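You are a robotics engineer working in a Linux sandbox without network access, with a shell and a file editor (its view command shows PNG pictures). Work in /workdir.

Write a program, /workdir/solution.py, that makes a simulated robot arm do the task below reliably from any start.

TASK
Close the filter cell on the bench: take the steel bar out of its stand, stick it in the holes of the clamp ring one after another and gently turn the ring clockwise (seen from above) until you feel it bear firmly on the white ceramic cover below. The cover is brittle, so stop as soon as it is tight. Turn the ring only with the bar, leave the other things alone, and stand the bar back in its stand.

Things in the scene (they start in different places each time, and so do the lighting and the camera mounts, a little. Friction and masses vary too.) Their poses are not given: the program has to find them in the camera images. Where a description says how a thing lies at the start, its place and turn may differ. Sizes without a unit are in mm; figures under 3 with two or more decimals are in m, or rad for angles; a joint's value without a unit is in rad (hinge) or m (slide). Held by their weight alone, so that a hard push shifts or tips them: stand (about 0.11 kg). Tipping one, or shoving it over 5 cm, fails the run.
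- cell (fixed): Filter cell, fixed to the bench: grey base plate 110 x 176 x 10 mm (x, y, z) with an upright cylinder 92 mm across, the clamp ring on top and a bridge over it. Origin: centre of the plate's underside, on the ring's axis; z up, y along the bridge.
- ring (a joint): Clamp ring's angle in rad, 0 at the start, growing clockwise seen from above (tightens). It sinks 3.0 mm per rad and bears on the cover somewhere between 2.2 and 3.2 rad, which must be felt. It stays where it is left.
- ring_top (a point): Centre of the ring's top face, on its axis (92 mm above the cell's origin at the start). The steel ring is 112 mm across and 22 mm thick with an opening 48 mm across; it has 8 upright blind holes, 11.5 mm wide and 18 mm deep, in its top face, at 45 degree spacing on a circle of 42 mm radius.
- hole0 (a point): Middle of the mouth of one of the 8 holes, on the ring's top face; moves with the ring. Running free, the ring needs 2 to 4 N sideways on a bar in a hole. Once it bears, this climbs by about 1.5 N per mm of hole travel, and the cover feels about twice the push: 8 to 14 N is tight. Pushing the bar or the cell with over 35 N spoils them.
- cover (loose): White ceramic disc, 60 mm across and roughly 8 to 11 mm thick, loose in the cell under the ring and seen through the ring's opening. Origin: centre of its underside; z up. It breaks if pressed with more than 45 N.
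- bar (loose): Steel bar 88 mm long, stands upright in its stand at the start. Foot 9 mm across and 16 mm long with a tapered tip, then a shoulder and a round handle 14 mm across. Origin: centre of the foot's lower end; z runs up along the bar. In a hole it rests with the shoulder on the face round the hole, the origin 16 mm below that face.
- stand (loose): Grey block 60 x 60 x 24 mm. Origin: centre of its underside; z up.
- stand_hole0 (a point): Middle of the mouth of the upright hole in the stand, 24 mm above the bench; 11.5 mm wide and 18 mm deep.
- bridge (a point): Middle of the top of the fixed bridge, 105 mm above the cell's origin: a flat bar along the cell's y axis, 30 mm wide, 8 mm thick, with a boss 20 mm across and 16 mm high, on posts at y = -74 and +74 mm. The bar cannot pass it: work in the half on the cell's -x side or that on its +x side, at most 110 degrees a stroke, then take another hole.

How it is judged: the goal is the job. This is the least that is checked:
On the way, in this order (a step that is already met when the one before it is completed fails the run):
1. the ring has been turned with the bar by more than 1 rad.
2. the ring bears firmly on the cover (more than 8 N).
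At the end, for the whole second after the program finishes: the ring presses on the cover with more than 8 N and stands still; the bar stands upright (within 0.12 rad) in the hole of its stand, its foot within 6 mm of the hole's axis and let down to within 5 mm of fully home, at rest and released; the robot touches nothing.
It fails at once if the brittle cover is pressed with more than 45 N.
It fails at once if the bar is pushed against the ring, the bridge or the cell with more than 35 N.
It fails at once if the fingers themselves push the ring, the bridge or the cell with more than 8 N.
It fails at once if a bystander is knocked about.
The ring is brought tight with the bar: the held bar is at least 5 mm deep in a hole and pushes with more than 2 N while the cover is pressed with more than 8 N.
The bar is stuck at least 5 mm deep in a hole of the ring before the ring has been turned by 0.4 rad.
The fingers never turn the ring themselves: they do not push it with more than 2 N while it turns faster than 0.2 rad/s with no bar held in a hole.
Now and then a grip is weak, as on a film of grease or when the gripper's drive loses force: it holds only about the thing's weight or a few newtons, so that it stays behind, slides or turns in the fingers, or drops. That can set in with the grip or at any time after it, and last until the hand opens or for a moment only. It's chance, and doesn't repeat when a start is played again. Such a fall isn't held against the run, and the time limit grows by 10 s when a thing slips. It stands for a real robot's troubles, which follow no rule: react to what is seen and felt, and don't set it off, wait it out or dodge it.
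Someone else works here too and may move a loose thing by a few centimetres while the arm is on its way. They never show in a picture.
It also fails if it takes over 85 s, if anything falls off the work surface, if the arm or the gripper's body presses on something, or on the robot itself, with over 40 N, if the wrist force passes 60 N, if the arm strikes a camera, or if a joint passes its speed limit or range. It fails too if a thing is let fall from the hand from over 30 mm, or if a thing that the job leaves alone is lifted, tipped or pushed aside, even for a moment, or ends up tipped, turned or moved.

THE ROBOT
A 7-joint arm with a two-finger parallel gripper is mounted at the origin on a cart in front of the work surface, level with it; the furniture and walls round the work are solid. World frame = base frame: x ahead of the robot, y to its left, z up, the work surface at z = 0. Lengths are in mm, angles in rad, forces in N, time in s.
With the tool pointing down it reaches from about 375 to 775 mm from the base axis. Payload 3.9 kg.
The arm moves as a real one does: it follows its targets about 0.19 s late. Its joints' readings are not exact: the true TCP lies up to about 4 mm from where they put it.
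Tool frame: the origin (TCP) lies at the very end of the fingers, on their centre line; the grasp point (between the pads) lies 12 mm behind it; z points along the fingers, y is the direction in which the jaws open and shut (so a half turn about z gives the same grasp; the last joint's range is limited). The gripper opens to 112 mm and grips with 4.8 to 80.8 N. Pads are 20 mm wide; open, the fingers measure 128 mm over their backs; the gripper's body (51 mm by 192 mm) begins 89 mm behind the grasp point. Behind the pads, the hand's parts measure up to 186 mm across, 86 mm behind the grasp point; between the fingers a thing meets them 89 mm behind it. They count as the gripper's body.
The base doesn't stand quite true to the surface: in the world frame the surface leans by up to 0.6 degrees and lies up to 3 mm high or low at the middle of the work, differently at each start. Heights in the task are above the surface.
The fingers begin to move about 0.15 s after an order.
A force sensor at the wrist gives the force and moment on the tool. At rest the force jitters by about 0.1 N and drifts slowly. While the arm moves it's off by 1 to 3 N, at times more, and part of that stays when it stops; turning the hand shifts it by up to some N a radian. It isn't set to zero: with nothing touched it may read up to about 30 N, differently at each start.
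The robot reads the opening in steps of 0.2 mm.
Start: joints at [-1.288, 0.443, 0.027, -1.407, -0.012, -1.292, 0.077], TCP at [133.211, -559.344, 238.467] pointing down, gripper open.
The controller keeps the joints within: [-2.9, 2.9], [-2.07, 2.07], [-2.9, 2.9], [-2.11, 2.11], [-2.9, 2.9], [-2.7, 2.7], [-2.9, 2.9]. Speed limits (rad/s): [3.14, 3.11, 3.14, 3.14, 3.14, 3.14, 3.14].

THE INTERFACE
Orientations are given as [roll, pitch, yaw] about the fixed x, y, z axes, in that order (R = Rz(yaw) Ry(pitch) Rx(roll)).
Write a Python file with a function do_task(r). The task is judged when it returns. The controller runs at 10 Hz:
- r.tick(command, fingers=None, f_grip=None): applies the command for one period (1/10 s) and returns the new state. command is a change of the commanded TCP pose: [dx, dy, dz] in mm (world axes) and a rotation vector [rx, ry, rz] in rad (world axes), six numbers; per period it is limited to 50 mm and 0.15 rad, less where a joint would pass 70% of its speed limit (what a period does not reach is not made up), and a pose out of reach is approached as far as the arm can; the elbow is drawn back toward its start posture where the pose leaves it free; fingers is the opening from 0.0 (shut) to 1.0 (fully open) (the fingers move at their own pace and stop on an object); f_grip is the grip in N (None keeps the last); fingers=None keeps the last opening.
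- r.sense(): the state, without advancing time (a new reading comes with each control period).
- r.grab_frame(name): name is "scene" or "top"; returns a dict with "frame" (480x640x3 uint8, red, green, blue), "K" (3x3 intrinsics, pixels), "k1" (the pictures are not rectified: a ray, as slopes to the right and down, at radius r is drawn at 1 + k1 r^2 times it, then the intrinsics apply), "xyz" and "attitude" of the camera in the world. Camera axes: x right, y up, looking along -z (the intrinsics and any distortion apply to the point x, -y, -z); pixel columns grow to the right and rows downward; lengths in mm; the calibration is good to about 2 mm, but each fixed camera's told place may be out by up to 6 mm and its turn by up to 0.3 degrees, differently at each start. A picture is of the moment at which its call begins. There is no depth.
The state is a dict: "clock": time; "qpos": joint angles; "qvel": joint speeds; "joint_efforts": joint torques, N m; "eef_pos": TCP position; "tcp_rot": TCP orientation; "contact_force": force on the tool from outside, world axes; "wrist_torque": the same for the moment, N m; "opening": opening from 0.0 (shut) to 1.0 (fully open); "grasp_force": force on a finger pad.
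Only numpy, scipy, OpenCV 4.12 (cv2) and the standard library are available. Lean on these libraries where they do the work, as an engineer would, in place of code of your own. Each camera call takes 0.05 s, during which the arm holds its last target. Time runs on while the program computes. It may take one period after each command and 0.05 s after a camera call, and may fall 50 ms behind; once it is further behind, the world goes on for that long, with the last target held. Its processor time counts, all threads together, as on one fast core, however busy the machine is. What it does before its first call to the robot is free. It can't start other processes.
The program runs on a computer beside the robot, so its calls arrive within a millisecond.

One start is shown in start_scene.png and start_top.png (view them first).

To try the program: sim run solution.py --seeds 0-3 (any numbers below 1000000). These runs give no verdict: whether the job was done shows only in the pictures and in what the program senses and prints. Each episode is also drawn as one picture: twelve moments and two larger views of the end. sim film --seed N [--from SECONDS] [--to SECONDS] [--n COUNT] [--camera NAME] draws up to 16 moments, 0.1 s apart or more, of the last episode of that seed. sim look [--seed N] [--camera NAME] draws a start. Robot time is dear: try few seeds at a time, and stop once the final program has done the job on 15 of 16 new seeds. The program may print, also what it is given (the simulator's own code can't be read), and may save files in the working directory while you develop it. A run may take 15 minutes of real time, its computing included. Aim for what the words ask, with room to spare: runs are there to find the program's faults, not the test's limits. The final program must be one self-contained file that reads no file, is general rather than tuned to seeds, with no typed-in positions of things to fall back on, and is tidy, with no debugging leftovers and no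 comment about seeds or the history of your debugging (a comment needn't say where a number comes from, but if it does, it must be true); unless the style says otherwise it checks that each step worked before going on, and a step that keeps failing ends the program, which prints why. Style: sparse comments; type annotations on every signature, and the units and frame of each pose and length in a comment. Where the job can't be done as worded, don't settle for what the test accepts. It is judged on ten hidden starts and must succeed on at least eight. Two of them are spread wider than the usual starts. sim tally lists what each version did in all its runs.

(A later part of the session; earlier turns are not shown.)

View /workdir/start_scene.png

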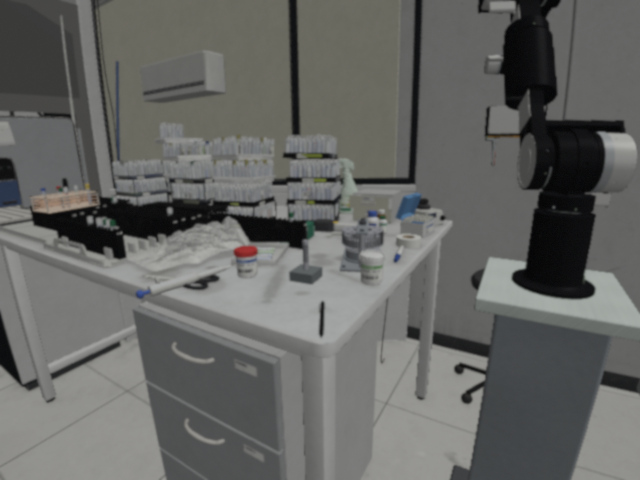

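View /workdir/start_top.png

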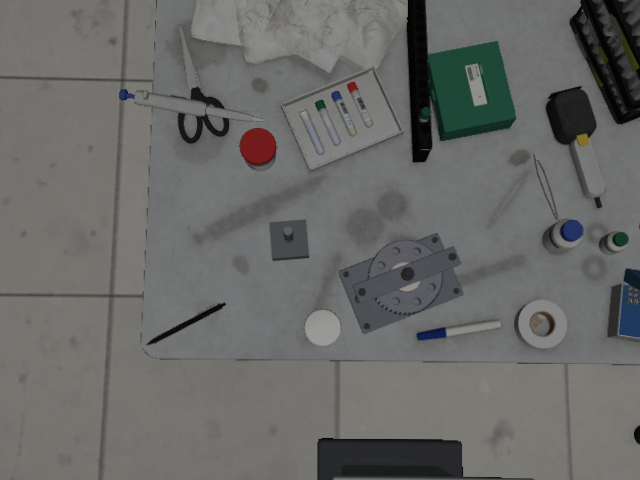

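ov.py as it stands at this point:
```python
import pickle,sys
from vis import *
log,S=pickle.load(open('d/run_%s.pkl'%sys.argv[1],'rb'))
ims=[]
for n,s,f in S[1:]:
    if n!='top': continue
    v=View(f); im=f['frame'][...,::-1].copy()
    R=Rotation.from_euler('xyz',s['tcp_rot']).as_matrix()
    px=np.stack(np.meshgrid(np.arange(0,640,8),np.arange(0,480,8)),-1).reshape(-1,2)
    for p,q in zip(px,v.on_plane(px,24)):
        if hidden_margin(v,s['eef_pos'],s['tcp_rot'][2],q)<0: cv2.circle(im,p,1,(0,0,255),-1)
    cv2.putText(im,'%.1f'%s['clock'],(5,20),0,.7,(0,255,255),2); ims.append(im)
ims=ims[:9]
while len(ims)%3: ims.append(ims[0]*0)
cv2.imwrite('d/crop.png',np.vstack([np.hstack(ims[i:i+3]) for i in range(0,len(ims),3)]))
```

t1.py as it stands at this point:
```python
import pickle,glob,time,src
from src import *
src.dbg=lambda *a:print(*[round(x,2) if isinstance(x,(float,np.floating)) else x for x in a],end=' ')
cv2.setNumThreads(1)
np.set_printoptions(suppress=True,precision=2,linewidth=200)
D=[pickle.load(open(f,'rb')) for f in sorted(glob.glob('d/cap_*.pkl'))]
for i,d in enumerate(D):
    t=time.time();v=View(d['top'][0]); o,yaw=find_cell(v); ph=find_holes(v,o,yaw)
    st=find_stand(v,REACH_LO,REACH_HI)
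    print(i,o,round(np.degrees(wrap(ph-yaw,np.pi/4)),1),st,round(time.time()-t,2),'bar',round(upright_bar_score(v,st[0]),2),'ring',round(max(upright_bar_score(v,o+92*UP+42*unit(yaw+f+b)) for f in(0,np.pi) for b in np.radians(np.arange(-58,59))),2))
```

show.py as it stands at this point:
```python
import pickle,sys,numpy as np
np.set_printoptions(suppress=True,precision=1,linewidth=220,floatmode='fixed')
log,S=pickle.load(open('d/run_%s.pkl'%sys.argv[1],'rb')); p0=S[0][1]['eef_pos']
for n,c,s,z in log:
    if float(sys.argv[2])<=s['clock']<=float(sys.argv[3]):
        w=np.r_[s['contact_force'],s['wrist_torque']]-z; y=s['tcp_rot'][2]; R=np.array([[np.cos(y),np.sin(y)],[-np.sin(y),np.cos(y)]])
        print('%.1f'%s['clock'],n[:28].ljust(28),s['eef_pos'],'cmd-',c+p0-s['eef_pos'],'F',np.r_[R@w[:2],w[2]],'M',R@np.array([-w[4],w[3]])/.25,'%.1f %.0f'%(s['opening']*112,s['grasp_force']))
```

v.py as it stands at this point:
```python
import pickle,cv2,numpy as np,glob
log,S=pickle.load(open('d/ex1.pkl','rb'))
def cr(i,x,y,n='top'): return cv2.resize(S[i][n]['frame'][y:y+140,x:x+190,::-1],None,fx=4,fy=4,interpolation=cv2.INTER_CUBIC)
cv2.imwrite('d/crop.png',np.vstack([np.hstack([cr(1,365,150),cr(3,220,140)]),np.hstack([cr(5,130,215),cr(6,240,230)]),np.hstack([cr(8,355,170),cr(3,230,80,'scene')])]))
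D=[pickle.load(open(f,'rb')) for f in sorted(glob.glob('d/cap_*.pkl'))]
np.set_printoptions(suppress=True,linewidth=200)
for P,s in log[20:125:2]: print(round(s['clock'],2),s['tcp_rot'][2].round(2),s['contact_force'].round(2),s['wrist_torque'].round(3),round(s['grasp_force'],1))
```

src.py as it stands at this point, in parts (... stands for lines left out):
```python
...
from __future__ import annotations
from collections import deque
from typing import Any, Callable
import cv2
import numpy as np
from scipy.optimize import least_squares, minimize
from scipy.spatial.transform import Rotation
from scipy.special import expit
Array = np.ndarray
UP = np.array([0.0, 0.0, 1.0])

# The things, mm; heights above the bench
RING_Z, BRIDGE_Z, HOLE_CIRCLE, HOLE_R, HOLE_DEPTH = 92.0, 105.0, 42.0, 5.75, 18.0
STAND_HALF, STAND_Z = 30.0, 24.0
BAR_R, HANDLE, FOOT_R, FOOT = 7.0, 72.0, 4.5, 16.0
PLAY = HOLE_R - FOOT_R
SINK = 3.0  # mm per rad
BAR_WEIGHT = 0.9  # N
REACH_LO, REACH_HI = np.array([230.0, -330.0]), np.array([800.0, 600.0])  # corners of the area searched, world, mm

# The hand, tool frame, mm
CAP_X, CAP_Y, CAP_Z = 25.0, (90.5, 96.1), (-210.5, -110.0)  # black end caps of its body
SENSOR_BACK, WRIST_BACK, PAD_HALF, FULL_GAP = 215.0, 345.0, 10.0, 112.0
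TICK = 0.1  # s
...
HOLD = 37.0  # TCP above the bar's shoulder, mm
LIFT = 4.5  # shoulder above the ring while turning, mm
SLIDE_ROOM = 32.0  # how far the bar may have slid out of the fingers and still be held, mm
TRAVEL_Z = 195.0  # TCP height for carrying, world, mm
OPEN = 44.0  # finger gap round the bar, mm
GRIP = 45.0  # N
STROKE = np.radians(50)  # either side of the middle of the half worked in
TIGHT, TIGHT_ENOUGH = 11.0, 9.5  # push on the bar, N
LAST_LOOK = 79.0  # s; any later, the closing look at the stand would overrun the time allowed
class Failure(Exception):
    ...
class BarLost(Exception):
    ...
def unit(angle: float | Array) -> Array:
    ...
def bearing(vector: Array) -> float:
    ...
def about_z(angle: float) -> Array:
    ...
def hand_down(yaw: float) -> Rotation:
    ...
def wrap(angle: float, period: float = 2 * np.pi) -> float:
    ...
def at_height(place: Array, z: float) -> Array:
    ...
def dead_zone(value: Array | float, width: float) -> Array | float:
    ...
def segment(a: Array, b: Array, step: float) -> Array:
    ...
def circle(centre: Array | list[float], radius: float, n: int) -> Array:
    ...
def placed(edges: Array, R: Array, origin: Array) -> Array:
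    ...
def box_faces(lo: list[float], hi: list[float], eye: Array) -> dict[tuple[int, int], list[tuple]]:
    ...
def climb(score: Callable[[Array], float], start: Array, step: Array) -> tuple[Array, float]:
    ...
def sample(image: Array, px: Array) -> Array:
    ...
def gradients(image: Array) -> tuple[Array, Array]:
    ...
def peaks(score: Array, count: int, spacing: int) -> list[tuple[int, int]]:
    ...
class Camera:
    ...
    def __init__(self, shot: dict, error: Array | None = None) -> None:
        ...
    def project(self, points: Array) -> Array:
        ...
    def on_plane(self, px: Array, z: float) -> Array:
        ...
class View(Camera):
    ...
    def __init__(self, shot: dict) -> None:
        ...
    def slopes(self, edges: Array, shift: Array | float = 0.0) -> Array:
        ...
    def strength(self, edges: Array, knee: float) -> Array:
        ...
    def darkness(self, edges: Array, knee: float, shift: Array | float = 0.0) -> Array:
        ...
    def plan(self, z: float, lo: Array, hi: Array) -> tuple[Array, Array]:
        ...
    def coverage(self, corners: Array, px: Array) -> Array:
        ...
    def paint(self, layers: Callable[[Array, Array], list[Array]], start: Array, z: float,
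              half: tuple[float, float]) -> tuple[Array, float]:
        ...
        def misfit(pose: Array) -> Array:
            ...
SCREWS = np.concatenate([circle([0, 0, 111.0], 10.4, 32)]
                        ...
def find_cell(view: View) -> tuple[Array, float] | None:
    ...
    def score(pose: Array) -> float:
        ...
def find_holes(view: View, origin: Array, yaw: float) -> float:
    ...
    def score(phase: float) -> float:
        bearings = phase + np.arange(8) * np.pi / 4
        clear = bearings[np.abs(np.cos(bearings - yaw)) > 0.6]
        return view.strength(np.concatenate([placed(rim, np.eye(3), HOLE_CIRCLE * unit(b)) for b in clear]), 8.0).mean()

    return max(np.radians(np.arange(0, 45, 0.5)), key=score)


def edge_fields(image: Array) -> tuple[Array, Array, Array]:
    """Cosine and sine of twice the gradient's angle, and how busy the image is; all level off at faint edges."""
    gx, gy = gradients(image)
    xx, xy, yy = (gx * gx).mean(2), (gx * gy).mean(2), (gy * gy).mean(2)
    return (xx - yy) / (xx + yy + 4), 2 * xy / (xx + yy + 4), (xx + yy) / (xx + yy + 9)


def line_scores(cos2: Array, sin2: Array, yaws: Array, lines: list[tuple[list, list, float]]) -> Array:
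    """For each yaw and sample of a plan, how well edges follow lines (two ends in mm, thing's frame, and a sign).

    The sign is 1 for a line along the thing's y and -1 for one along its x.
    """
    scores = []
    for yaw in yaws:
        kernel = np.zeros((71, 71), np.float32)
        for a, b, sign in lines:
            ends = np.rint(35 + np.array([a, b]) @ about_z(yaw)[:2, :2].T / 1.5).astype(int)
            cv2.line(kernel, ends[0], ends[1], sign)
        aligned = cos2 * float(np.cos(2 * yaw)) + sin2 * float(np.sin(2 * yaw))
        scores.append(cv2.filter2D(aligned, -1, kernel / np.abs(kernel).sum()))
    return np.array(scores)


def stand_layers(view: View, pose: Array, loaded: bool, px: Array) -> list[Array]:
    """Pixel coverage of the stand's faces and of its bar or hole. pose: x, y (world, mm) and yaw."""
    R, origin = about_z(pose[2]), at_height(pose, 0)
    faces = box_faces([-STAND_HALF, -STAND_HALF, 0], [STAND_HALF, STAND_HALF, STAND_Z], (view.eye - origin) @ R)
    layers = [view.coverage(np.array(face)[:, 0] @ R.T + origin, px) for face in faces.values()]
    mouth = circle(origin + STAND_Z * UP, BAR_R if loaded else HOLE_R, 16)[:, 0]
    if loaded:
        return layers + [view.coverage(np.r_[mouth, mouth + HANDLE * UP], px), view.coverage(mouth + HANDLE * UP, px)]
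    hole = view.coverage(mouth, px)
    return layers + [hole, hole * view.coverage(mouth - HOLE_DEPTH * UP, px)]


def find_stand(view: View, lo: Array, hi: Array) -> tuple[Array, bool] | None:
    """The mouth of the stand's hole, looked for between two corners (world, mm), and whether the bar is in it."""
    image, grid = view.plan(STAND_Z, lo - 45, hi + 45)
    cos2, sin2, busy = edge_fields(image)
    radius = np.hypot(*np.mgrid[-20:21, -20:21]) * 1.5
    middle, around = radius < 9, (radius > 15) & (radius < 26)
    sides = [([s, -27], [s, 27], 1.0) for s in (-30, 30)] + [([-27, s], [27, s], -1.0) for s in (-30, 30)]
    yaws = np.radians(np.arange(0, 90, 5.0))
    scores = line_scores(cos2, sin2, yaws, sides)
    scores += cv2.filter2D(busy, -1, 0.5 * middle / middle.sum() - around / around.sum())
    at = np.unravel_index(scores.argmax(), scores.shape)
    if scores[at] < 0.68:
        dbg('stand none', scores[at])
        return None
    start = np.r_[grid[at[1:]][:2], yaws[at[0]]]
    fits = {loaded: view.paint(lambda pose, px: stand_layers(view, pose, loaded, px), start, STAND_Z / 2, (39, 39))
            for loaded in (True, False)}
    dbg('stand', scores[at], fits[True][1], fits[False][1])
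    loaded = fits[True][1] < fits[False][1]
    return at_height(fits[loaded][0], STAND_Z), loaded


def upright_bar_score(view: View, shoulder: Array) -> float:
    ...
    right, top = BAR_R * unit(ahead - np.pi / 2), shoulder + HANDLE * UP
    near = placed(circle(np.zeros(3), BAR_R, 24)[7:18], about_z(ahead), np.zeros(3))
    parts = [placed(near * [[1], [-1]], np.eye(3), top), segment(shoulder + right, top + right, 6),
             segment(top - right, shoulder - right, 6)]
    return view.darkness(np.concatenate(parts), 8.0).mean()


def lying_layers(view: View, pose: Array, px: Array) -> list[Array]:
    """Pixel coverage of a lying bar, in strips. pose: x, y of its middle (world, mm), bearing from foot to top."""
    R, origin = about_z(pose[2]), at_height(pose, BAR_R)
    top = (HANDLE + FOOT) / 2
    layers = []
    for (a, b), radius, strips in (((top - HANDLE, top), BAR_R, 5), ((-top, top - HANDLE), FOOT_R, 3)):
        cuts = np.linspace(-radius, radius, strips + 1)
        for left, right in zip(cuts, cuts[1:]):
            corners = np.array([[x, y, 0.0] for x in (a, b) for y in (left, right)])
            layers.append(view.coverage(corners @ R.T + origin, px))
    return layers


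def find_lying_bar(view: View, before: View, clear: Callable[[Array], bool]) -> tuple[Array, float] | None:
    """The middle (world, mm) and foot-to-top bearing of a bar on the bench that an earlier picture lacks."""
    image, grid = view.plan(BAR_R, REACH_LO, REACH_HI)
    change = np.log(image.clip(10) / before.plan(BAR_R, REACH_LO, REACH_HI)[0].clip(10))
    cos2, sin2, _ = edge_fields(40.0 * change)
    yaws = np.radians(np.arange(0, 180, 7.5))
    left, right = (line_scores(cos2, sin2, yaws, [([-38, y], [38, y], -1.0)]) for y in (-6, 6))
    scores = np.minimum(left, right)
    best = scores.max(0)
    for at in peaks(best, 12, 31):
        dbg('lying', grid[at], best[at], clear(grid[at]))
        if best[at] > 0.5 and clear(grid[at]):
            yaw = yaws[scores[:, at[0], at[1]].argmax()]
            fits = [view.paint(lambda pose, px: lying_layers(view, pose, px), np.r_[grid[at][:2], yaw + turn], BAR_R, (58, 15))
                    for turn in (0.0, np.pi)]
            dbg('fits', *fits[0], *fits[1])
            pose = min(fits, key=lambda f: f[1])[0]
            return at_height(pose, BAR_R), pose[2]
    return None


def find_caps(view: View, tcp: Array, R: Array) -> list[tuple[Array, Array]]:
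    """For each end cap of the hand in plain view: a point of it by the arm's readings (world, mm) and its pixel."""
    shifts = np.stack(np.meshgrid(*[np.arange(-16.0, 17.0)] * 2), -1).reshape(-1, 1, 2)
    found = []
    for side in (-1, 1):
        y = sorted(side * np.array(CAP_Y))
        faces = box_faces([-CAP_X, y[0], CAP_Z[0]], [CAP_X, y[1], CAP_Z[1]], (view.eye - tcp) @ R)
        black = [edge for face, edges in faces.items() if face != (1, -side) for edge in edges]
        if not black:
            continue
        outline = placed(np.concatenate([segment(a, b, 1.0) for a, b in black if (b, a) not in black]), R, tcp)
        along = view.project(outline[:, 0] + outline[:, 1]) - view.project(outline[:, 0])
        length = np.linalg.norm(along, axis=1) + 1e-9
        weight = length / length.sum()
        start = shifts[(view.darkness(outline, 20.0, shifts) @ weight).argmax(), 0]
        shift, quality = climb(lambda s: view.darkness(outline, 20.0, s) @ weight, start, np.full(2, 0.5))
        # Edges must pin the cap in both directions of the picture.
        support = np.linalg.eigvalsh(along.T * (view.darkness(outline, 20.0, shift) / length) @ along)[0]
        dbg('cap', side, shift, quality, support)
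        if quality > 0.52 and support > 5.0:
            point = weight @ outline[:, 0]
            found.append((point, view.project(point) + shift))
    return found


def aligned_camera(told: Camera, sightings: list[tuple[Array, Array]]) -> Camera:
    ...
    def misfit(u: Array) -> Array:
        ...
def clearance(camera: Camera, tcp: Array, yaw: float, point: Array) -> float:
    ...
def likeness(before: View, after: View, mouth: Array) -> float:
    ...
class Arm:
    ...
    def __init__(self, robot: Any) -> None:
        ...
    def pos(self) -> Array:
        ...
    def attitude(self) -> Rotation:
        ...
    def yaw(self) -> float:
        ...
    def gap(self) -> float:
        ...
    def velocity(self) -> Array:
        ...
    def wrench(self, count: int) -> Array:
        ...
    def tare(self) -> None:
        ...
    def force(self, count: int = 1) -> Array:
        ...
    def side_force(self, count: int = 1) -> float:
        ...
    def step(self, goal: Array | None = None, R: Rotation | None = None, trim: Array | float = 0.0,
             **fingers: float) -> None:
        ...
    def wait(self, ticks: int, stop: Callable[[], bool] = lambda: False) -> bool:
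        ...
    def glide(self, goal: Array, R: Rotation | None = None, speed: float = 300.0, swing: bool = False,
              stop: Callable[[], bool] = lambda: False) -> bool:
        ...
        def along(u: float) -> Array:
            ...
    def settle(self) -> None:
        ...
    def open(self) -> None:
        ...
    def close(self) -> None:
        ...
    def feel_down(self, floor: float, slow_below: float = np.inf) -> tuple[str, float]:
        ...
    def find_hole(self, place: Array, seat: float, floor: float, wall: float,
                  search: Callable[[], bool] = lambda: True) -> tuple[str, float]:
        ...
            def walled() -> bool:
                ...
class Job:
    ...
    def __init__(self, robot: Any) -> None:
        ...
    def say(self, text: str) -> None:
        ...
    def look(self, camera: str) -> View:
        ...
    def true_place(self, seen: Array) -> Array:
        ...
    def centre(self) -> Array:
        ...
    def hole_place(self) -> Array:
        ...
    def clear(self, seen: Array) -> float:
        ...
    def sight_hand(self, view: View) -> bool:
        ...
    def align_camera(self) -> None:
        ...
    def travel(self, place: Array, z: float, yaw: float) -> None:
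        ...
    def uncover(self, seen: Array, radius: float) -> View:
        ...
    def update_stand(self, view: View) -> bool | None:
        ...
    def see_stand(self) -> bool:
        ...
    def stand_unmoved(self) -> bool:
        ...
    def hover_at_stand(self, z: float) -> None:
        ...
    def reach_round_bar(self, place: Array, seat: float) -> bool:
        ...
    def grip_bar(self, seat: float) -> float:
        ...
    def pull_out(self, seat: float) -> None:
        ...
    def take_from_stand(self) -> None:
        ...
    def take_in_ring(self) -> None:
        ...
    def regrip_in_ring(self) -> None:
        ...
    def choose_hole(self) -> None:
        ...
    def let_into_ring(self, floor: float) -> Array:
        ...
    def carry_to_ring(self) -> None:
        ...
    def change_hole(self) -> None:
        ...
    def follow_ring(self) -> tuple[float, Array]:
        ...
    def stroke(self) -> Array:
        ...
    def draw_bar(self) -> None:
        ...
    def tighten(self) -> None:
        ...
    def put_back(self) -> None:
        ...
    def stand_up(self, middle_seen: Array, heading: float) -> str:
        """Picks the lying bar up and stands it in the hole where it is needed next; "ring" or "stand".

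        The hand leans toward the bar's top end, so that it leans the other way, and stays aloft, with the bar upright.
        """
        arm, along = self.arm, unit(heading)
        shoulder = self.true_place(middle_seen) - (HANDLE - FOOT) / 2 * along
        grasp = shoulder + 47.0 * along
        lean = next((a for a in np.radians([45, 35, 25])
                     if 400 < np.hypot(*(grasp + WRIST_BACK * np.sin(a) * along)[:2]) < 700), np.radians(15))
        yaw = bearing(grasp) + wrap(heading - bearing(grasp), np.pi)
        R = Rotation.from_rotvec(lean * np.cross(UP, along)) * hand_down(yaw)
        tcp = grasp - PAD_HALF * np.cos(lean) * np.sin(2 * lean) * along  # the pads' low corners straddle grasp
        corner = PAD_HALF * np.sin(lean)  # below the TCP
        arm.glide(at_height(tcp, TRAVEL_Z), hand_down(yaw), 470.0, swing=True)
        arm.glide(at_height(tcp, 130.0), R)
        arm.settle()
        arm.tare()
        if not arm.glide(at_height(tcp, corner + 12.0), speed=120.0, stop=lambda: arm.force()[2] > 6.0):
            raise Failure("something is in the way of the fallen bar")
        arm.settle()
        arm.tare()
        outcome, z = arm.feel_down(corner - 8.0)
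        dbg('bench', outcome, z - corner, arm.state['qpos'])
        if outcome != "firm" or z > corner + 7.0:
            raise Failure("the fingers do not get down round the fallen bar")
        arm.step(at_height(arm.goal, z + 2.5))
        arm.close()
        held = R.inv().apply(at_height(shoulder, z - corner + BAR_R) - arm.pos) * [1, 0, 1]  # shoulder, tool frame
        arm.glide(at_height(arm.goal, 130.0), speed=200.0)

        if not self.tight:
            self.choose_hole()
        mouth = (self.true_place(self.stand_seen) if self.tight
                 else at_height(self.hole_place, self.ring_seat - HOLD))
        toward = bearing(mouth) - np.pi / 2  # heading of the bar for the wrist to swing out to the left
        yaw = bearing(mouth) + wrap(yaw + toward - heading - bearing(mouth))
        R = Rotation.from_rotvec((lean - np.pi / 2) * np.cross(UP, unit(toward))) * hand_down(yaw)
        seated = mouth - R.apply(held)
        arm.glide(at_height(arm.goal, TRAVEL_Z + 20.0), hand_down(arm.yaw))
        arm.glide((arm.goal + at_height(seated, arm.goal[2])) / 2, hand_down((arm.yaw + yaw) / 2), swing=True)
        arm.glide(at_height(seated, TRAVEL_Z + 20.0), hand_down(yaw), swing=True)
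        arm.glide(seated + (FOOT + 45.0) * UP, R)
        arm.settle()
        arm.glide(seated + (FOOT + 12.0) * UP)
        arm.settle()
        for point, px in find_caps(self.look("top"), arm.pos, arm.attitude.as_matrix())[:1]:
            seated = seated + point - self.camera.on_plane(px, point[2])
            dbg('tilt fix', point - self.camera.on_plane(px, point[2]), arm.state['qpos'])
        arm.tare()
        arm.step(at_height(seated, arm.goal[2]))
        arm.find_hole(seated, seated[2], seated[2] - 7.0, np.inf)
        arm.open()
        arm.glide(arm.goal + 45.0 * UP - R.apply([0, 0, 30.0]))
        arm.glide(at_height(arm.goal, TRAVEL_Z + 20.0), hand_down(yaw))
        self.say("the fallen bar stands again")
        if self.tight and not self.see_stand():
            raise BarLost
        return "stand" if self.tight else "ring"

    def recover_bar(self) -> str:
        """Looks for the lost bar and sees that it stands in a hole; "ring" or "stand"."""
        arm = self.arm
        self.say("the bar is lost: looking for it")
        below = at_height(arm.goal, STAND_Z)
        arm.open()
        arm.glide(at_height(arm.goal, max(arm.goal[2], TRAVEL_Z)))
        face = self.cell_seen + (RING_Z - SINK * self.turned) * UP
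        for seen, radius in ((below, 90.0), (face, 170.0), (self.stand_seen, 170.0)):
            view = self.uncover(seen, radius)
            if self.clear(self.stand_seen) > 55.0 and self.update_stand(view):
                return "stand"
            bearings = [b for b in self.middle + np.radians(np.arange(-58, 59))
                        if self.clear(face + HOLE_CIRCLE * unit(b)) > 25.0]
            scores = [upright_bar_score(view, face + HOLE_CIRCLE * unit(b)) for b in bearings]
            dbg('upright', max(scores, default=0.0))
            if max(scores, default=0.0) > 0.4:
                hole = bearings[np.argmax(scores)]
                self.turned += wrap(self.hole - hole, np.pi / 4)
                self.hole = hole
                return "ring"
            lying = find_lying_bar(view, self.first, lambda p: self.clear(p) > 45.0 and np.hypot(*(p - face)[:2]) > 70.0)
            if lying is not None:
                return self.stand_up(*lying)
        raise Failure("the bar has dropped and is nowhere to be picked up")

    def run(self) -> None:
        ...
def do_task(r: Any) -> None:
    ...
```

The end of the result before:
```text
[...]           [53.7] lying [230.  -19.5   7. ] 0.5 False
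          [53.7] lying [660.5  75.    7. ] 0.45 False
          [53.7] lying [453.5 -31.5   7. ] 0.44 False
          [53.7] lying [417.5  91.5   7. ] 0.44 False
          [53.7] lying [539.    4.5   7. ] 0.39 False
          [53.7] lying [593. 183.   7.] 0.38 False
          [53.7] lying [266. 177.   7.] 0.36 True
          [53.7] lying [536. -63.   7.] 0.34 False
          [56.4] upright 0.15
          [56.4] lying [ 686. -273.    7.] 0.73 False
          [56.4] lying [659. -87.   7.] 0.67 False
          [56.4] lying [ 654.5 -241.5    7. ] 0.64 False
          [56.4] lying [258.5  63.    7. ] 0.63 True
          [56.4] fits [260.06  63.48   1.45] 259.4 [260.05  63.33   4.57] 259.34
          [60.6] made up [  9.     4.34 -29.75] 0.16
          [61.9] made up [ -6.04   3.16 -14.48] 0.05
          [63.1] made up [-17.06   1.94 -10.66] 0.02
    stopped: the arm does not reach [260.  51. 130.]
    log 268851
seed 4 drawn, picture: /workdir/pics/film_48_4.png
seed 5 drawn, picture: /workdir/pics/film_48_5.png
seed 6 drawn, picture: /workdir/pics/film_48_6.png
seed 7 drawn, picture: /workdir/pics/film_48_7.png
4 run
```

```bash
cd /workdir; cat > ov.py <<'E'
import pickle,sys,cv2,numpy as np
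ims=[]
for a in sys.argv[1:]:
  key,t0=a.split(':')
  log,S=pickle.load(open('d/run_%s.pkl'%key,'rb'))
  for n,s,f in S:
    if n!='top' or s['clock']<float(t0): continue
    im=cv2.resize(f['frame'][60:420,100:600,::-1],None,fx=1.8,fy=1.8,interpolation=cv2.INTER_CUBIC)
    cv2.putText(im,key+' %.1f'%s['clock'],(5,20),0,.7,(0,255,255),2); ims.append(im)
ims=ims[:6]
while len(ims)%2: ims.append(ims[0]*0)
cv2.imwrite('d/crop.png',np.vstack([np.hstack(ims[i:i+2]) for i in range(0,len(ims),2)]))
E
python3 ov.py 267715:14 268851:52; python3 show.py 267715 18 22
```

View /workdir/d/crop.png

View /workdir/pics/film_48_7.png

```text
18.1 glide<stand_up<recover_bar   [617.0 193.5 177.0] cmd- [  0.9  -1.6 -30.2] F [-1.8  3.1  1.8] M [0.1 0.2] 44.0 0
18.1 glide<stand_up<recover_bar   [617.1 192.8 162.4] cmd- [  0.8  -0.8 -27.5] F [0.3 2.7 0.6] M [0.8 0.2] 44.0 0
18.2 glide<stand_up<recover_bar   [617.4 191.4 148.2] cmd- [  0.5   0.6 -18.2] F [ 0.2  1.6 -0.0] M [1.4 0.1] 44.0 0
18.4 wait<settle<stand_up         [617.8 189.8 138.0] cmd- [ 0.1  2.1 -8.0] F [-0.3  1.7  0.9] M [1.9 0.1] 44.0 0
18.4 wait<settle<stand_up         [618.0 189.4 133.4] cmd- [-0.1  2.6 -3.4] F [-0.6  2.5  1.1] M [1.9 0.1] 44.0 0
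18.6 wait<settle<stand_up         [618.1 190.6 132.5] cmd- [-0.2  1.3 -2.5] F [-0.9  2.7  1.3] M [1.8 0.1] 44.0 0
18.6 wait<settle<stand_up         [618.1 192.2 132.3] cmd- [-0.2 -0.2 -2.3] F [-0.9  2.4  1.4] M [1.8 0.0] 44.0 0
18.8 wait<settle<stand_up         [618.2 193.7 132.5] cmd- [-0.3 -1.8 -2.5] F [-1.0  2.6  1.5] M [1.9 0.1] 44.0 0
18.9 wait<settle<stand_up         [618.4 193.6 132.4] cmd- [-0.6 -1.7 -2.4] F [-1.1  2.2  1.6] M [1.9 0.1] 44.0 0
18.9 wait<settle<stand_up         [618.8 192.9 132.2] cmd- [-0.9 -1.0 -2.2] F [-1.3  2.3  1.6] M [1.9 0.1] 44.0 0
19.1 wait<settle<stand_up         [618.4 192.4 131.6] cmd- [-0.5 -0.4 -1.6] F [-1.7  2.7  1.4] M [1.9 0.1] 44.0 0
19.1 wait<settle<stand_up         [617.5 191.9 130.5] cmd- [ 0.4 -0.0 -0.5] F [-1.3  2.1  1.5] M [1.8 0.1] 44.0 0
19.2 glide<stand_up<recover_bar   [617.5 191.8 129.5] cmd- [ 0.4  0.2 -0.9] F [ 0.1  0.2 -0.2] M [-0.0 -0.0] 44.0 0
19.4 glide<stand_up<recover_bar   [617.5 191.7 128.4] cmd- [ 0.4  0.3 -3.9] F [0.4 0.3 0.3] M [-0.1  0.0] 44.0 0
19.4 glide<stand_up<recover_bar   [617.7 191.6 126.7] cmd- [ 0.2  0.3 -8.6] F [0.6 0.2 0.5] M [-0.1  0.0] 44.0 0
19.6 glide<stand_up<recover_bar   [618.3 191.7 124.4] cmd- [ -0.4   0.3 -14.3] F [0.5 0.1 0.3] M [-0.1 -0.0] 44.0 0
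19.6 glide<stand_up<recover_bar   [618.7 191.7 119.4] cmd- [ -0.9   0.3 -18.9] F [-0.0  0.4  1.0] M [-0.1  0.0] 44.0 0
19.8 glide<stand_up<recover_bar   [618.5 191.7 110.5] cmd- [ -0.7   0.3 -20.6] F [0.3 0.3 0.4] M [-0.1 -0.1] 44.0 0
19.9 glide<stand_up<recover_bar   [618.3 191.6 100.0] cmd- [ -0.4   0.3 -21.2] F [ 0.1  0.8 -0.7] M [-0.1 -0.0] 44.0 0
19.9 glide<stand_up<recover_bar   [618.1 191.6  89.0] cmd- [ -0.2   0.3 -21.5] F [-0.1  0.7 -0.2] M [-0.0 -0.1] 44.0 0
20.1 glide<stand_up<recover_bar   [618.0 191.6  77.7] cmd- [ -0.1   0.4 -21.4] F [-0.4  1.0  0.5] M [-0.0  0.0] 44.0 0
20.1 glide<stand_up<recover_bar   [618.0 191.6  66.5] cmd- [ -0.1   0.4 -20.7] F [-0.2  0.6  0.8] M [-0.0 -0.0] 44.0 0
20.2 glide<stand_up<recover_bar   [617.9 191.6  55.6] cmd- [ -0.1   0.4 -19.4] F [0.3 0.1 0.2] M [-0.0 -0.1] 44.0 0
20.4 glide<stand_up<recover_bar   [617.9 191.6  45.3] cmd- [ -0.0   0.3 -17.3] F [-0.2 -0.1 -0.5] M [0.0 0.0] 44.0 0
20.4 glide<stand_up<recover_bar   [617.9 191.6  36.2] cmd- [ -0.0   0.4 -14.5] F [-0.1  0.8  0.4] M [ 0.0 -0.0] 44.0 0
20.6 glide<stand_up<recover_bar   [617.8 191.6  28.5] cmd- [  0.0   0.4 -10.8] F [ 0.4 -0.1  0.6] M [-0.0 -0.0] 44.0 0
20.6 glide<stand_up<recover_bar   [618.0 191.8  25.9] cmd- [-0.1  0.1 -9.7] F [ 3.2 -6.4 33.1] M [-9.5 -2.0] 44.0 17
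```

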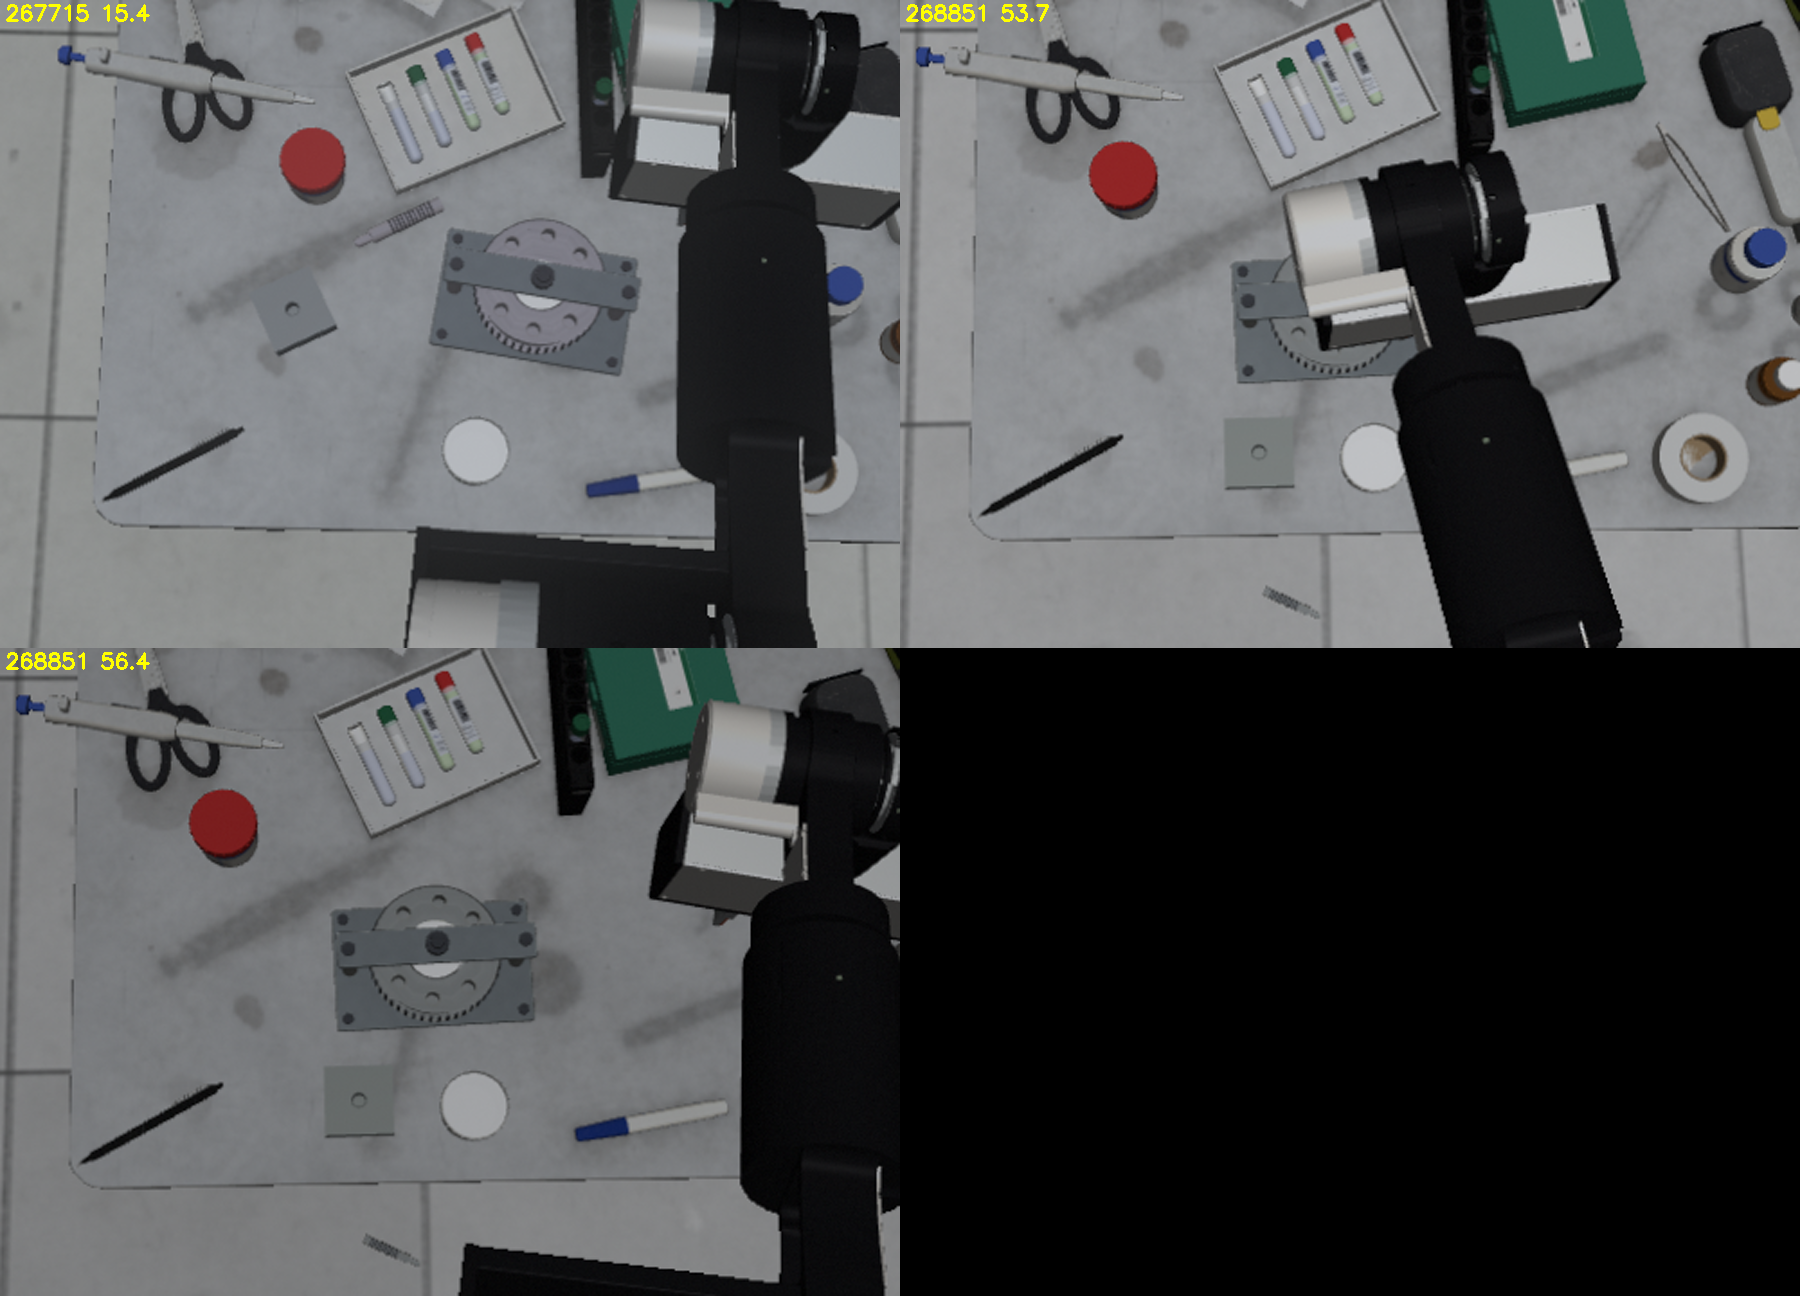

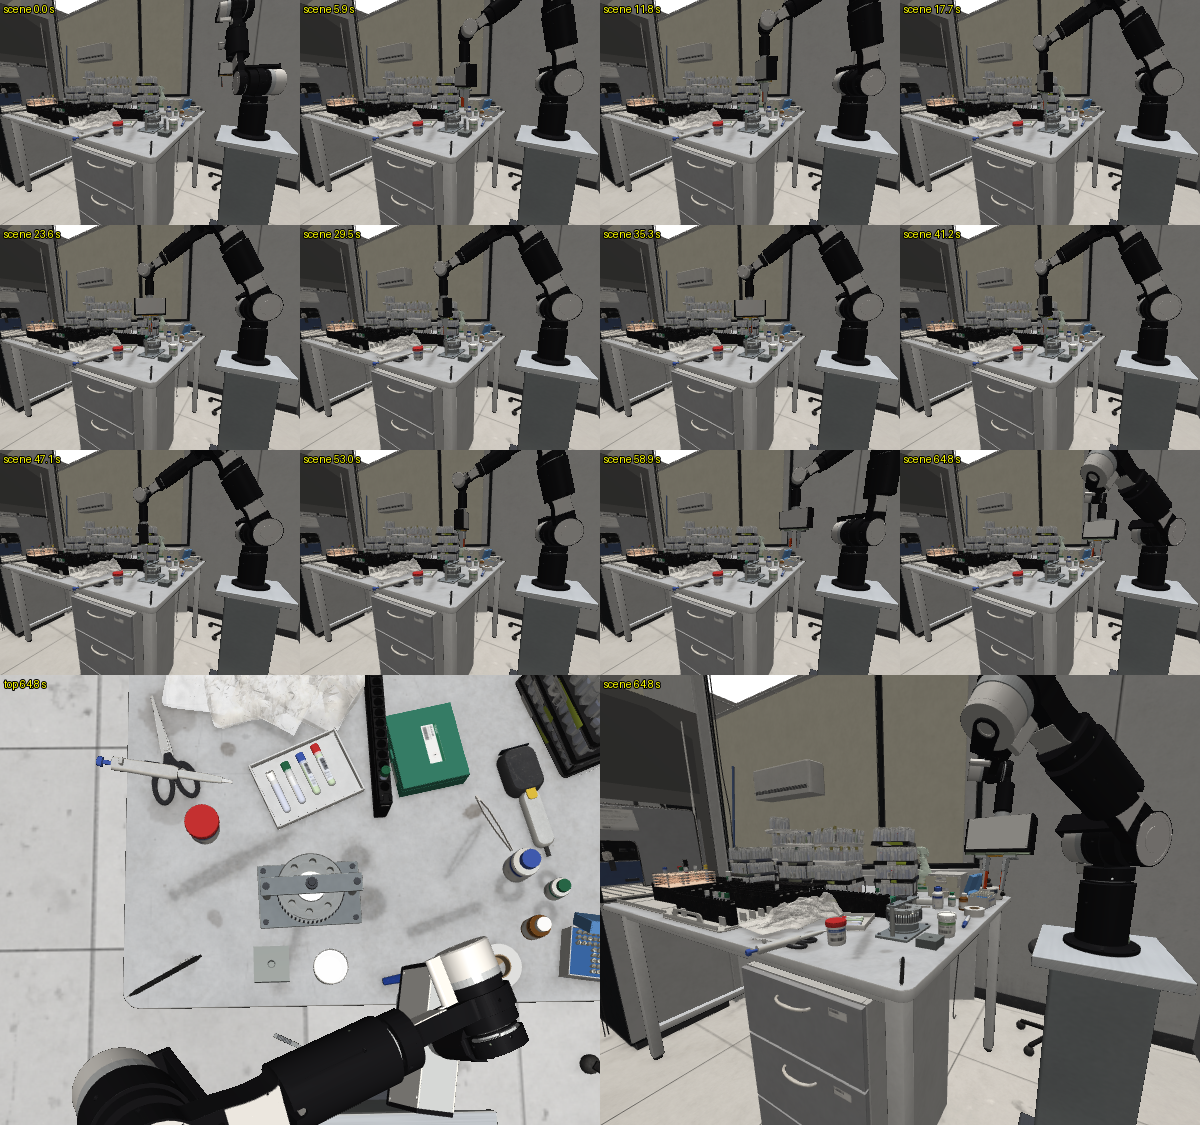

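```bash
cd /workdir; cp d/run_267715.pkl d/drop6.pkl; cp d/run_268851.pkl d/drop7.pkl; python3 - <<'E'
import pickle,src
from src import *
log,S=pickle.load(open('d/drop6.pkl','rb'))
v=View([f for n,s,f in S if n=='top'][-1])
x,y=np.meshgrid(np.arange(-60,60,.1),np.arange(-20,20,.1))
g=np.dstack([x,y,x*0])@about_z(5.19).T+[610.41,200.01,7]
im=(sample(v.rgb,v.project(g))*1.5).clip(0,255)[...,::-1].astype(np.uint8).copy()
for k in(-44,-28,0,44): cv2.line(im,(600+k*10,0),(600+k*10,60),(0,0,255))
cv2.imwrite('d/crop.png',im)
E
```

View /workdir/d/crop.png

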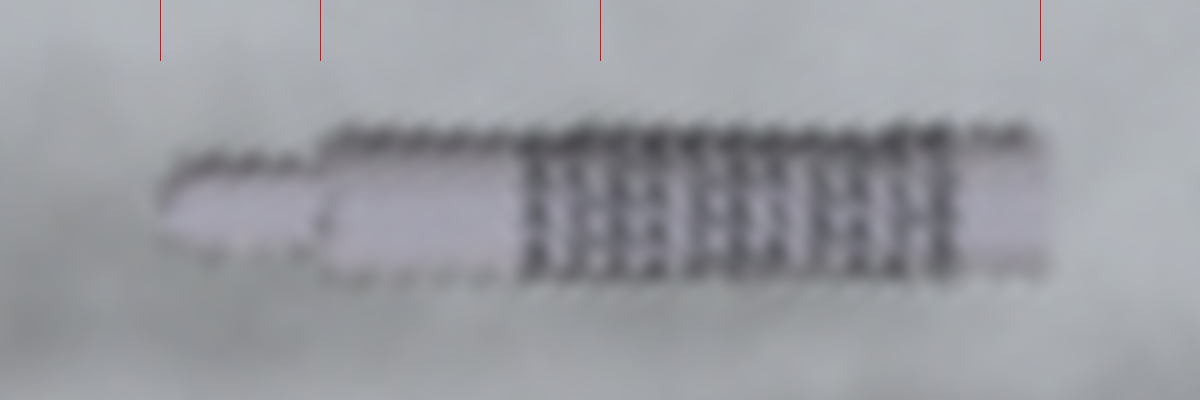

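```bash
cd /workdir; python3 - <<'E'
s=open('src.py').read()
a=s.index("def edge_fields"); b=s.index("def stand_layers")
s=s[:a]+'''def edge_fields(image: Array) -> tuple[Array, Array, Array]:
    """Cosine and sine of twice the gradient's angle, and how busy the image is; all level off at faint edges."""
    gx, gy = gradients(image)
    xx, xy, yy = (gx * gx).mean(2), (gx * gy).mean(2), (gy * gy).mean(2)
    return (xx - yy) / (xx + yy + 4), 2 * xy / (xx + yy + 4), (xx + yy) / (xx + yy + 9)


def kernel_axes(half: float, yaw: float) -> tuple[Array, Array]:
    """x and y (mm, in a frame turned by yaw) of the samples of a filter for a plan, reaching half (mm) each way."""
    x, y = np.meshgrid(*[np.arange(-int(half / 1.5), int(half / 1.5) + 1) * 1.5] * 2)
    return x * np.cos(yaw) + y * np.sin(yaw), y * np.cos(yaw) - x * np.sin(yaw)


def share(region: Array) -> Array:
    return region / region.sum()


'''+s[b:]
a=s.index("    radius = np.hypot(*np.mgrid[-20:21"); b=s.index("    at = np.unravel_index(scores.argmax()")
s=s[:a]+'''    yaws, scores = np.radians(np.arange(0, 90, 5.0)), []
    for yaw in yaws:
        x, y = np.abs(kernel_axes(1.45 * STAND_HALF, yaw))
        sides = [share((1.5 - np.abs(a - STAND_HALF)).clip(0) * (b < STAND_HALF - 2)) for a, b in ((x, y), (y, x))]
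        across = cos2 * float(np.cos(2 * yaw)) + sin2 * float(np.sin(2 * yaw))
        scores.append(cv2.filter2D(across, -1, (sides[0] - sides[1]) / 2))
    radius = np.hypot(*kernel_axes(STAND_HALF, 0.0))  # the top is plain but for its middle
    scores = np.array(scores) + cv2.filter2D(busy, -1, share(radius < 9) / 2 - share((radius > 15) & (radius < 26)))
'''+s[b:]
a=s.index("def lying_layers"); b=s.index("def find_caps")
s=s[:a]+'''def lying_layers(view: View, pose: Array, px: Array) -> list[Array]:
    """Pixel coverage of a lying bar, in strips. pose: x, y of its middle (world, mm), bearing from foot to top."""
    top, layers = (HANDLE + FOOT) / 2, []
    for ends, radius, strips in (((top - HANDLE, top), BAR_R, 5), ((-top, top - HANDLE), FOOT_R, 3), (KNURL, BAR_R, 1)):
        cuts = np.linspace(-radius, radius, strips + 1)
        for sides in zip(cuts, cuts[1:]):
            corners = np.array([[x, y, 0.0] for x in ends for y in sides])
            layers.append(view.coverage(corners @ about_z(pose[2]).T + at_height(pose, BAR_R), px))
    return layers


def find_lying_bar(view: View, before: View, possible: Callable[[Array], bool]) -> tuple[Array, float] | None:
    """The middle (world, mm) and foot-to-top bearing of a bar on the bench that an earlier picture lacks."""
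    image, grid = view.plan(BAR_R, REACH_LO, REACH_HI)
    busy = edge_fields(60.0 * np.log(image.clip(10) / before.plan(BAR_R, REACH_LO, REACH_HI)[0].clip(10)))[2]
    yaws, scores = np.radians(np.arange(0, 360, 10.0)), []
    for yaw in yaws:
        x, y = kernel_axes(60.0, yaw)
        bar, around = (np.abs(x) < 45) & (np.abs(y) < BAR_R + 1), (np.abs(x) < 56) & (np.abs(y) < 17)
        around &= (np.abs(x) > 48) | (np.abs(y) > 11)
        scores.append(cv2.filter2D(busy, -1, share(bar * (1.0 + (x > KNURL[0]) * (x < KNURL[1]))) - share(around)))
    best, best_yaw = np.max(scores, 0), yaws[np.argmax(scores, 0)]
    for at in peaks(best, 20, 31):
        dbg('lying', grid[at], best[at], best_yaw[at], possible(grid[at]))
        if best[at] > 0.4 and possible(grid[at]):
            start = np.r_[grid[at][:2], best_yaw[at]]
            fits = [view.paint(lambda pose, px: lying_layers(view, pose, px), start + [0, 0, turn], BAR_R, (58, 15))
                    for turn in (0.0, np.pi)]
            dbg('fits', *fits[0], *fits[1])
            pose = min(fits, key=lambda f: f[1])[0]
            return at_height(pose, BAR_R), pose[2]
        if best[at] < 0.3: break  # dbg(
    return None


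'''+s[b:]
s=s.replace("PLAY = HOLE_R - FOOT_R\n","KNURL = (-8.5, 36.0)  # the handle's dark band, along the bar from its middle\nPLAY = HOLE_R - FOOT_R\n")
s=s.replace('''            lying = find_lying_bar(view, self.first, lambda p: self.clear(p) > 45.0 and np.hypot(*(p - face)[:2]) > 70.0)
''','''            lying = find_lying_bar(view, self.first, lambda p: self.clear(p) > 45.0 and 380 < np.hypot(*p[:2]) < 730
                                   and min(np.hypot(*(p - q)[:2]) for q in (face, self.stand_seen)) > 45.0)
''')
s=s.replace('''        arm.glide(at_height(tcp, TRAVEL_Z), hand_down(yaw), 470.0, swing=True)
''','''        arm.step(fingers=(2 * BAR_R + 12.0) / FULL_GAP)
        arm.glide(at_height(tcp, TRAVEL_Z), hand_down(yaw), 470.0, swing=True)
''')
s=s.replace('''corner + 12.0), speed=120.0, stop=lambda: arm.force()[2] > 6.0):
            raise Failure("something is in the way of the fallen bar")
        arm.settle()
        arm.tare()
        outcome, z = arm.feel_down(corner - 8.0)''','''corner + 32.0), speed=120.0, stop=lambda: arm.force()[2] > 6.0):
            arm.step(arm.pos + 20.0 * UP)
            raise Failure("something is in the way of the fallen bar")
        arm.wait(3)
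        arm.tare()
        outcome, z = arm.feel_down(corner - 8.0, corner + 8.0)''')
open('src.py','w').write(s)
E
OMP_NUM_THREADS=1 python3 t1.py | cut -c1-130; cat > t4.py <<'E'
import pickle,src,sys,time
from src import *
np.set_printoptions(suppress=True,precision=2,linewidth=200)
src.dbg=lambda *a:print(*[round(x,2) if isinstance(x,(float,np.floating)) else x for x in a])
for k in sys.argv[1:]:
  fn,t0=k.split(':')
  log,S=pickle.load(open(fn,'rb')); v0=View(S[0][2])
  for n,s,f in S:
    if n=='top' and s['clock']>float(t0):
        t=time.time();print(fn,s['clock'],find_lying_bar(View(f),v0,lambda p:clearance(v0,s['eef_pos'],s['tcp_rot'][2],p)>45 and 380<np.hypot(*p[:2])<730),time.time()-t)
E
python3 t4.py d/drop6.pkl:14 d/drop7.pkl:52
```

```text
stand 1.18 37.51 56.43 0 [526.74   8.75   0.  ] 0.3 (array([530.34, 329.95,  24.  ]), np.True_) 0.57 bar 0.48 ring 0.26
stand 1.13 30.76 59.93 1 [536.   -58.84   0.  ] -0.1 (array([540.11, 365.97,  24.  ]), np.True_) 0.53 bar 0.58 ring 0.25
stand 1.21 41.39 65.78 2 [ 551.89 -110.74    0.  ] -0.1 (array([547.69, 304.03,  24.  ]), np.True_) 0.48 bar 0.48 ring 0.19
stand 1.19 36.72 69.29 3 [563.19  11.4    0.  ] 0.0 (array([570.93, 388.31,  24.  ]), np.True_) 0.48 bar 0.48 ring 0.22
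stand 1.05 33.34 64.14 4 [478.06 133.47   0.  ] 0.3 (array([576.24, 243.17,  24.  ]), np.True_) 0.44 bar 0.6 ring 0.24
stand 1.22 19.16 31.28 5 [520.68 148.04   0.  ] -0.1 (array([400.75, 215.64,  24.  ]), np.True_) 0.46 bar 0.46 ring 0.24
stand 0.98 31.05 48.95 6 [541.24  73.76   0.  ] -0.3 (array([525.28, 293.81,  24.  ]), np.True_) 0.44 bar 0.57 ring 0.21
stand 1.19 23.16 32.06 7 [548.87  10.51   0.  ] 0.3 (array([457.3 , 204.99,  24.  ]), np.True_) 0.46 bar 0.5 ring 0.26
stand 1.02 29.42 58.28 8 [534.1   43.35   0.  ] -0.2 (array([523.37, 324.86,  24.  ]), np.True_) 0.47 bar 0.6 ring 0.29
stand 0.85 13.67 27.12 9 [581.09 -22.28   0.  ] 0.3 (array([424.64, 252.07,  24.  ]), np.True_) 0.46 bar 0.6 ring 0.15
stand 1.23 22.53 31.75 10 [516.62  17.99   0.  ] 0.0 (array([424.03, 201.7 ,  24.  ]), np.True_) 0.45 bar 0.32 ring 0.24
stand 1.18 20.16 60.82 11 [501.54   9.48   0.  ] -0.1 (array([591.07, 396.15,  24.  ]), np.True_) 0.46 bar 0.51 ring 0.28
stand 1.12 36.87 58.49 12 [523.03 109.29   0.  ] -0.1 (array([519.28, 333.39,  24.  ]), np.True_) 0.46 bar 0.48 ring 0.23
stand 1.2 21.97 48.75 13 [539.2   41.91   0.  ] -0.4 (array([622.38, 320.41,  24.  ]), np.True_) 0.49 bar 0.51 ring 0.22
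stand 1.2 39.44 59.69 14 [464.38  74.34   0.  ] 0.3 (array([521.91, 337.66,  24.  ]), np.True_) 0.48 bar 0.45 ring 0.28
stand 1.07 11.93 28.95 15 [556.52 -17.57   0.  ] 0.1 (array([484.03, 325.18,  24.  ]), np.True_) 0.48 bar 0.56 ring 0.18
stand 1.07 33.22 60.88 16 [493.33  56.87   0.  ] -0.1 (array([562.36, 251.71,  24.  ]), np.True_) 0.48 bar 0.56 ring 0.25
stand 1.12 39.32 70.72 17 [538.36  46.85   0.  ] 0.2 (array([620.92, 300.35,  24.  ]), np.True_) 0.46 bar 0.51 ring 0.2
stand 0.97 30.69 47.82 18 [507.45  57.21   0.  ] -0.1 (array([545.4 , 270.49,  24.  ]), np.True_) 0.46 bar 0.52 ring 0.25
stand 1.09 33.37 55.17 19 [506.98 168.13   0.  ] -0.2 (array([584.61, 352.02,  24.  ]), np.True_) 0.48 bar 0.47 ring 0.26
stand 1.27 17.04 35.86 20 [550.14  21.74   0.  ] -0.2 (array([385.29, 217.77,  24.  ]), np.True_) 0.46 bar -0.19 ring 0.2
stand 1.2 13.43 20.88 21 [542.7   84.88   0.  ] 0.2 (array([510.42, 261.46,  24.  ]), np.True_) 0.47 bar 0.51 ring 0.22
stand 1.27 36.6 50.25 22 [494.07  -8.78   0.  ] 0.3 (array([504.92, 185.34,  24.  ]), np.True_) 0.49 bar 0.34 ring 0.24
stand 1.07 31.5 49.2 23 [486.42  51.68   0.  ] -0.1 (array([515.72, 284.19,  24.  ]), np.True_) 0.47 bar 0.51 ring 0.27
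stand 0.86 39.51 85.73 24 [538.95  21.03   0.  ] -0.0 (array([570.76, 308.41,  24.  ]), np.True_) 0.44 bar 0.65 ring 0.23
stand 1.2 18.87 26.28 25 [528.97  13.8    0.  ] -0.1 (array([447.23, 195.78,  24.  ]), np.True_) 0.46 bar 0.42 ring 0.23
stand 1.21 35.07 68.29 26 [540.86  95.38   0.  ] -0.2 (array([583.76, 378.98,  24.  ]), np.True_) 0.48 bar 0.54 ring 0.23
stand 1.1 21.23 36.98 27 [541.72  23.89   0.  ] -0.1 (array([525.67, 257.01,  24.  ]), np.True_) 0.48 bar 0.55 ring 0.19
lying [609.5 199.5   7. ] 0.66 5.24 True
fits [610.62 199.64   5.19] 41.41 [610.53 199.99   8.32] 91.6
d/drop6.pkl 15.4 (array([610.62, 199.64,   7.  ]), np.float64(5.1904203697129665)) 0.7011315822601318
lying [ 585.5 -100.5    7. ] 0.65 3.32 False
lying [591.5 181.5   7. ] 0.58 3.32 False
lying [ 729.5 -208.5    7. ] 0.45 0.35 False
lying [621.5  16.5   7. ] 0.43 3.32 False
lying [ 231.5 -316.5    7. ] 0.43 4.71 True
fits [ 225.91 -311.15    4.49] 69.81 [ 196.77 -315.91    6.51] 41.61
d/drop7.pkl 53.7417 (array([ 196.77, -315.91,    7.  ]), np.float64(6.509127929305695)) 0.7399342060089111
lying [651.5 -85.5   7. ] 0.52 6.11 False
lying [ 722.  -103.5    7. ] 0.49 4.89 False
lying [230. 123.   7.] 0.48 0.0 False
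lying [261.5  84.    7. ] 0.47 4.54 False
lying [575.  -82.5   7. ] 0.46 4.36 False
lying [683.  -91.5   7. ] 0.45 2.97 False
lying [476. 150.   7.] 0.43 1.4 True
fits [471.03 146.95   1.51] 154.11 [473.18 134.02   4.76] 106.81
d/drop7.pkl 56.4083 (array([473.18, 134.02,   7.  ]), np.float64(4.764419845686908)) 0.819021463394165
```

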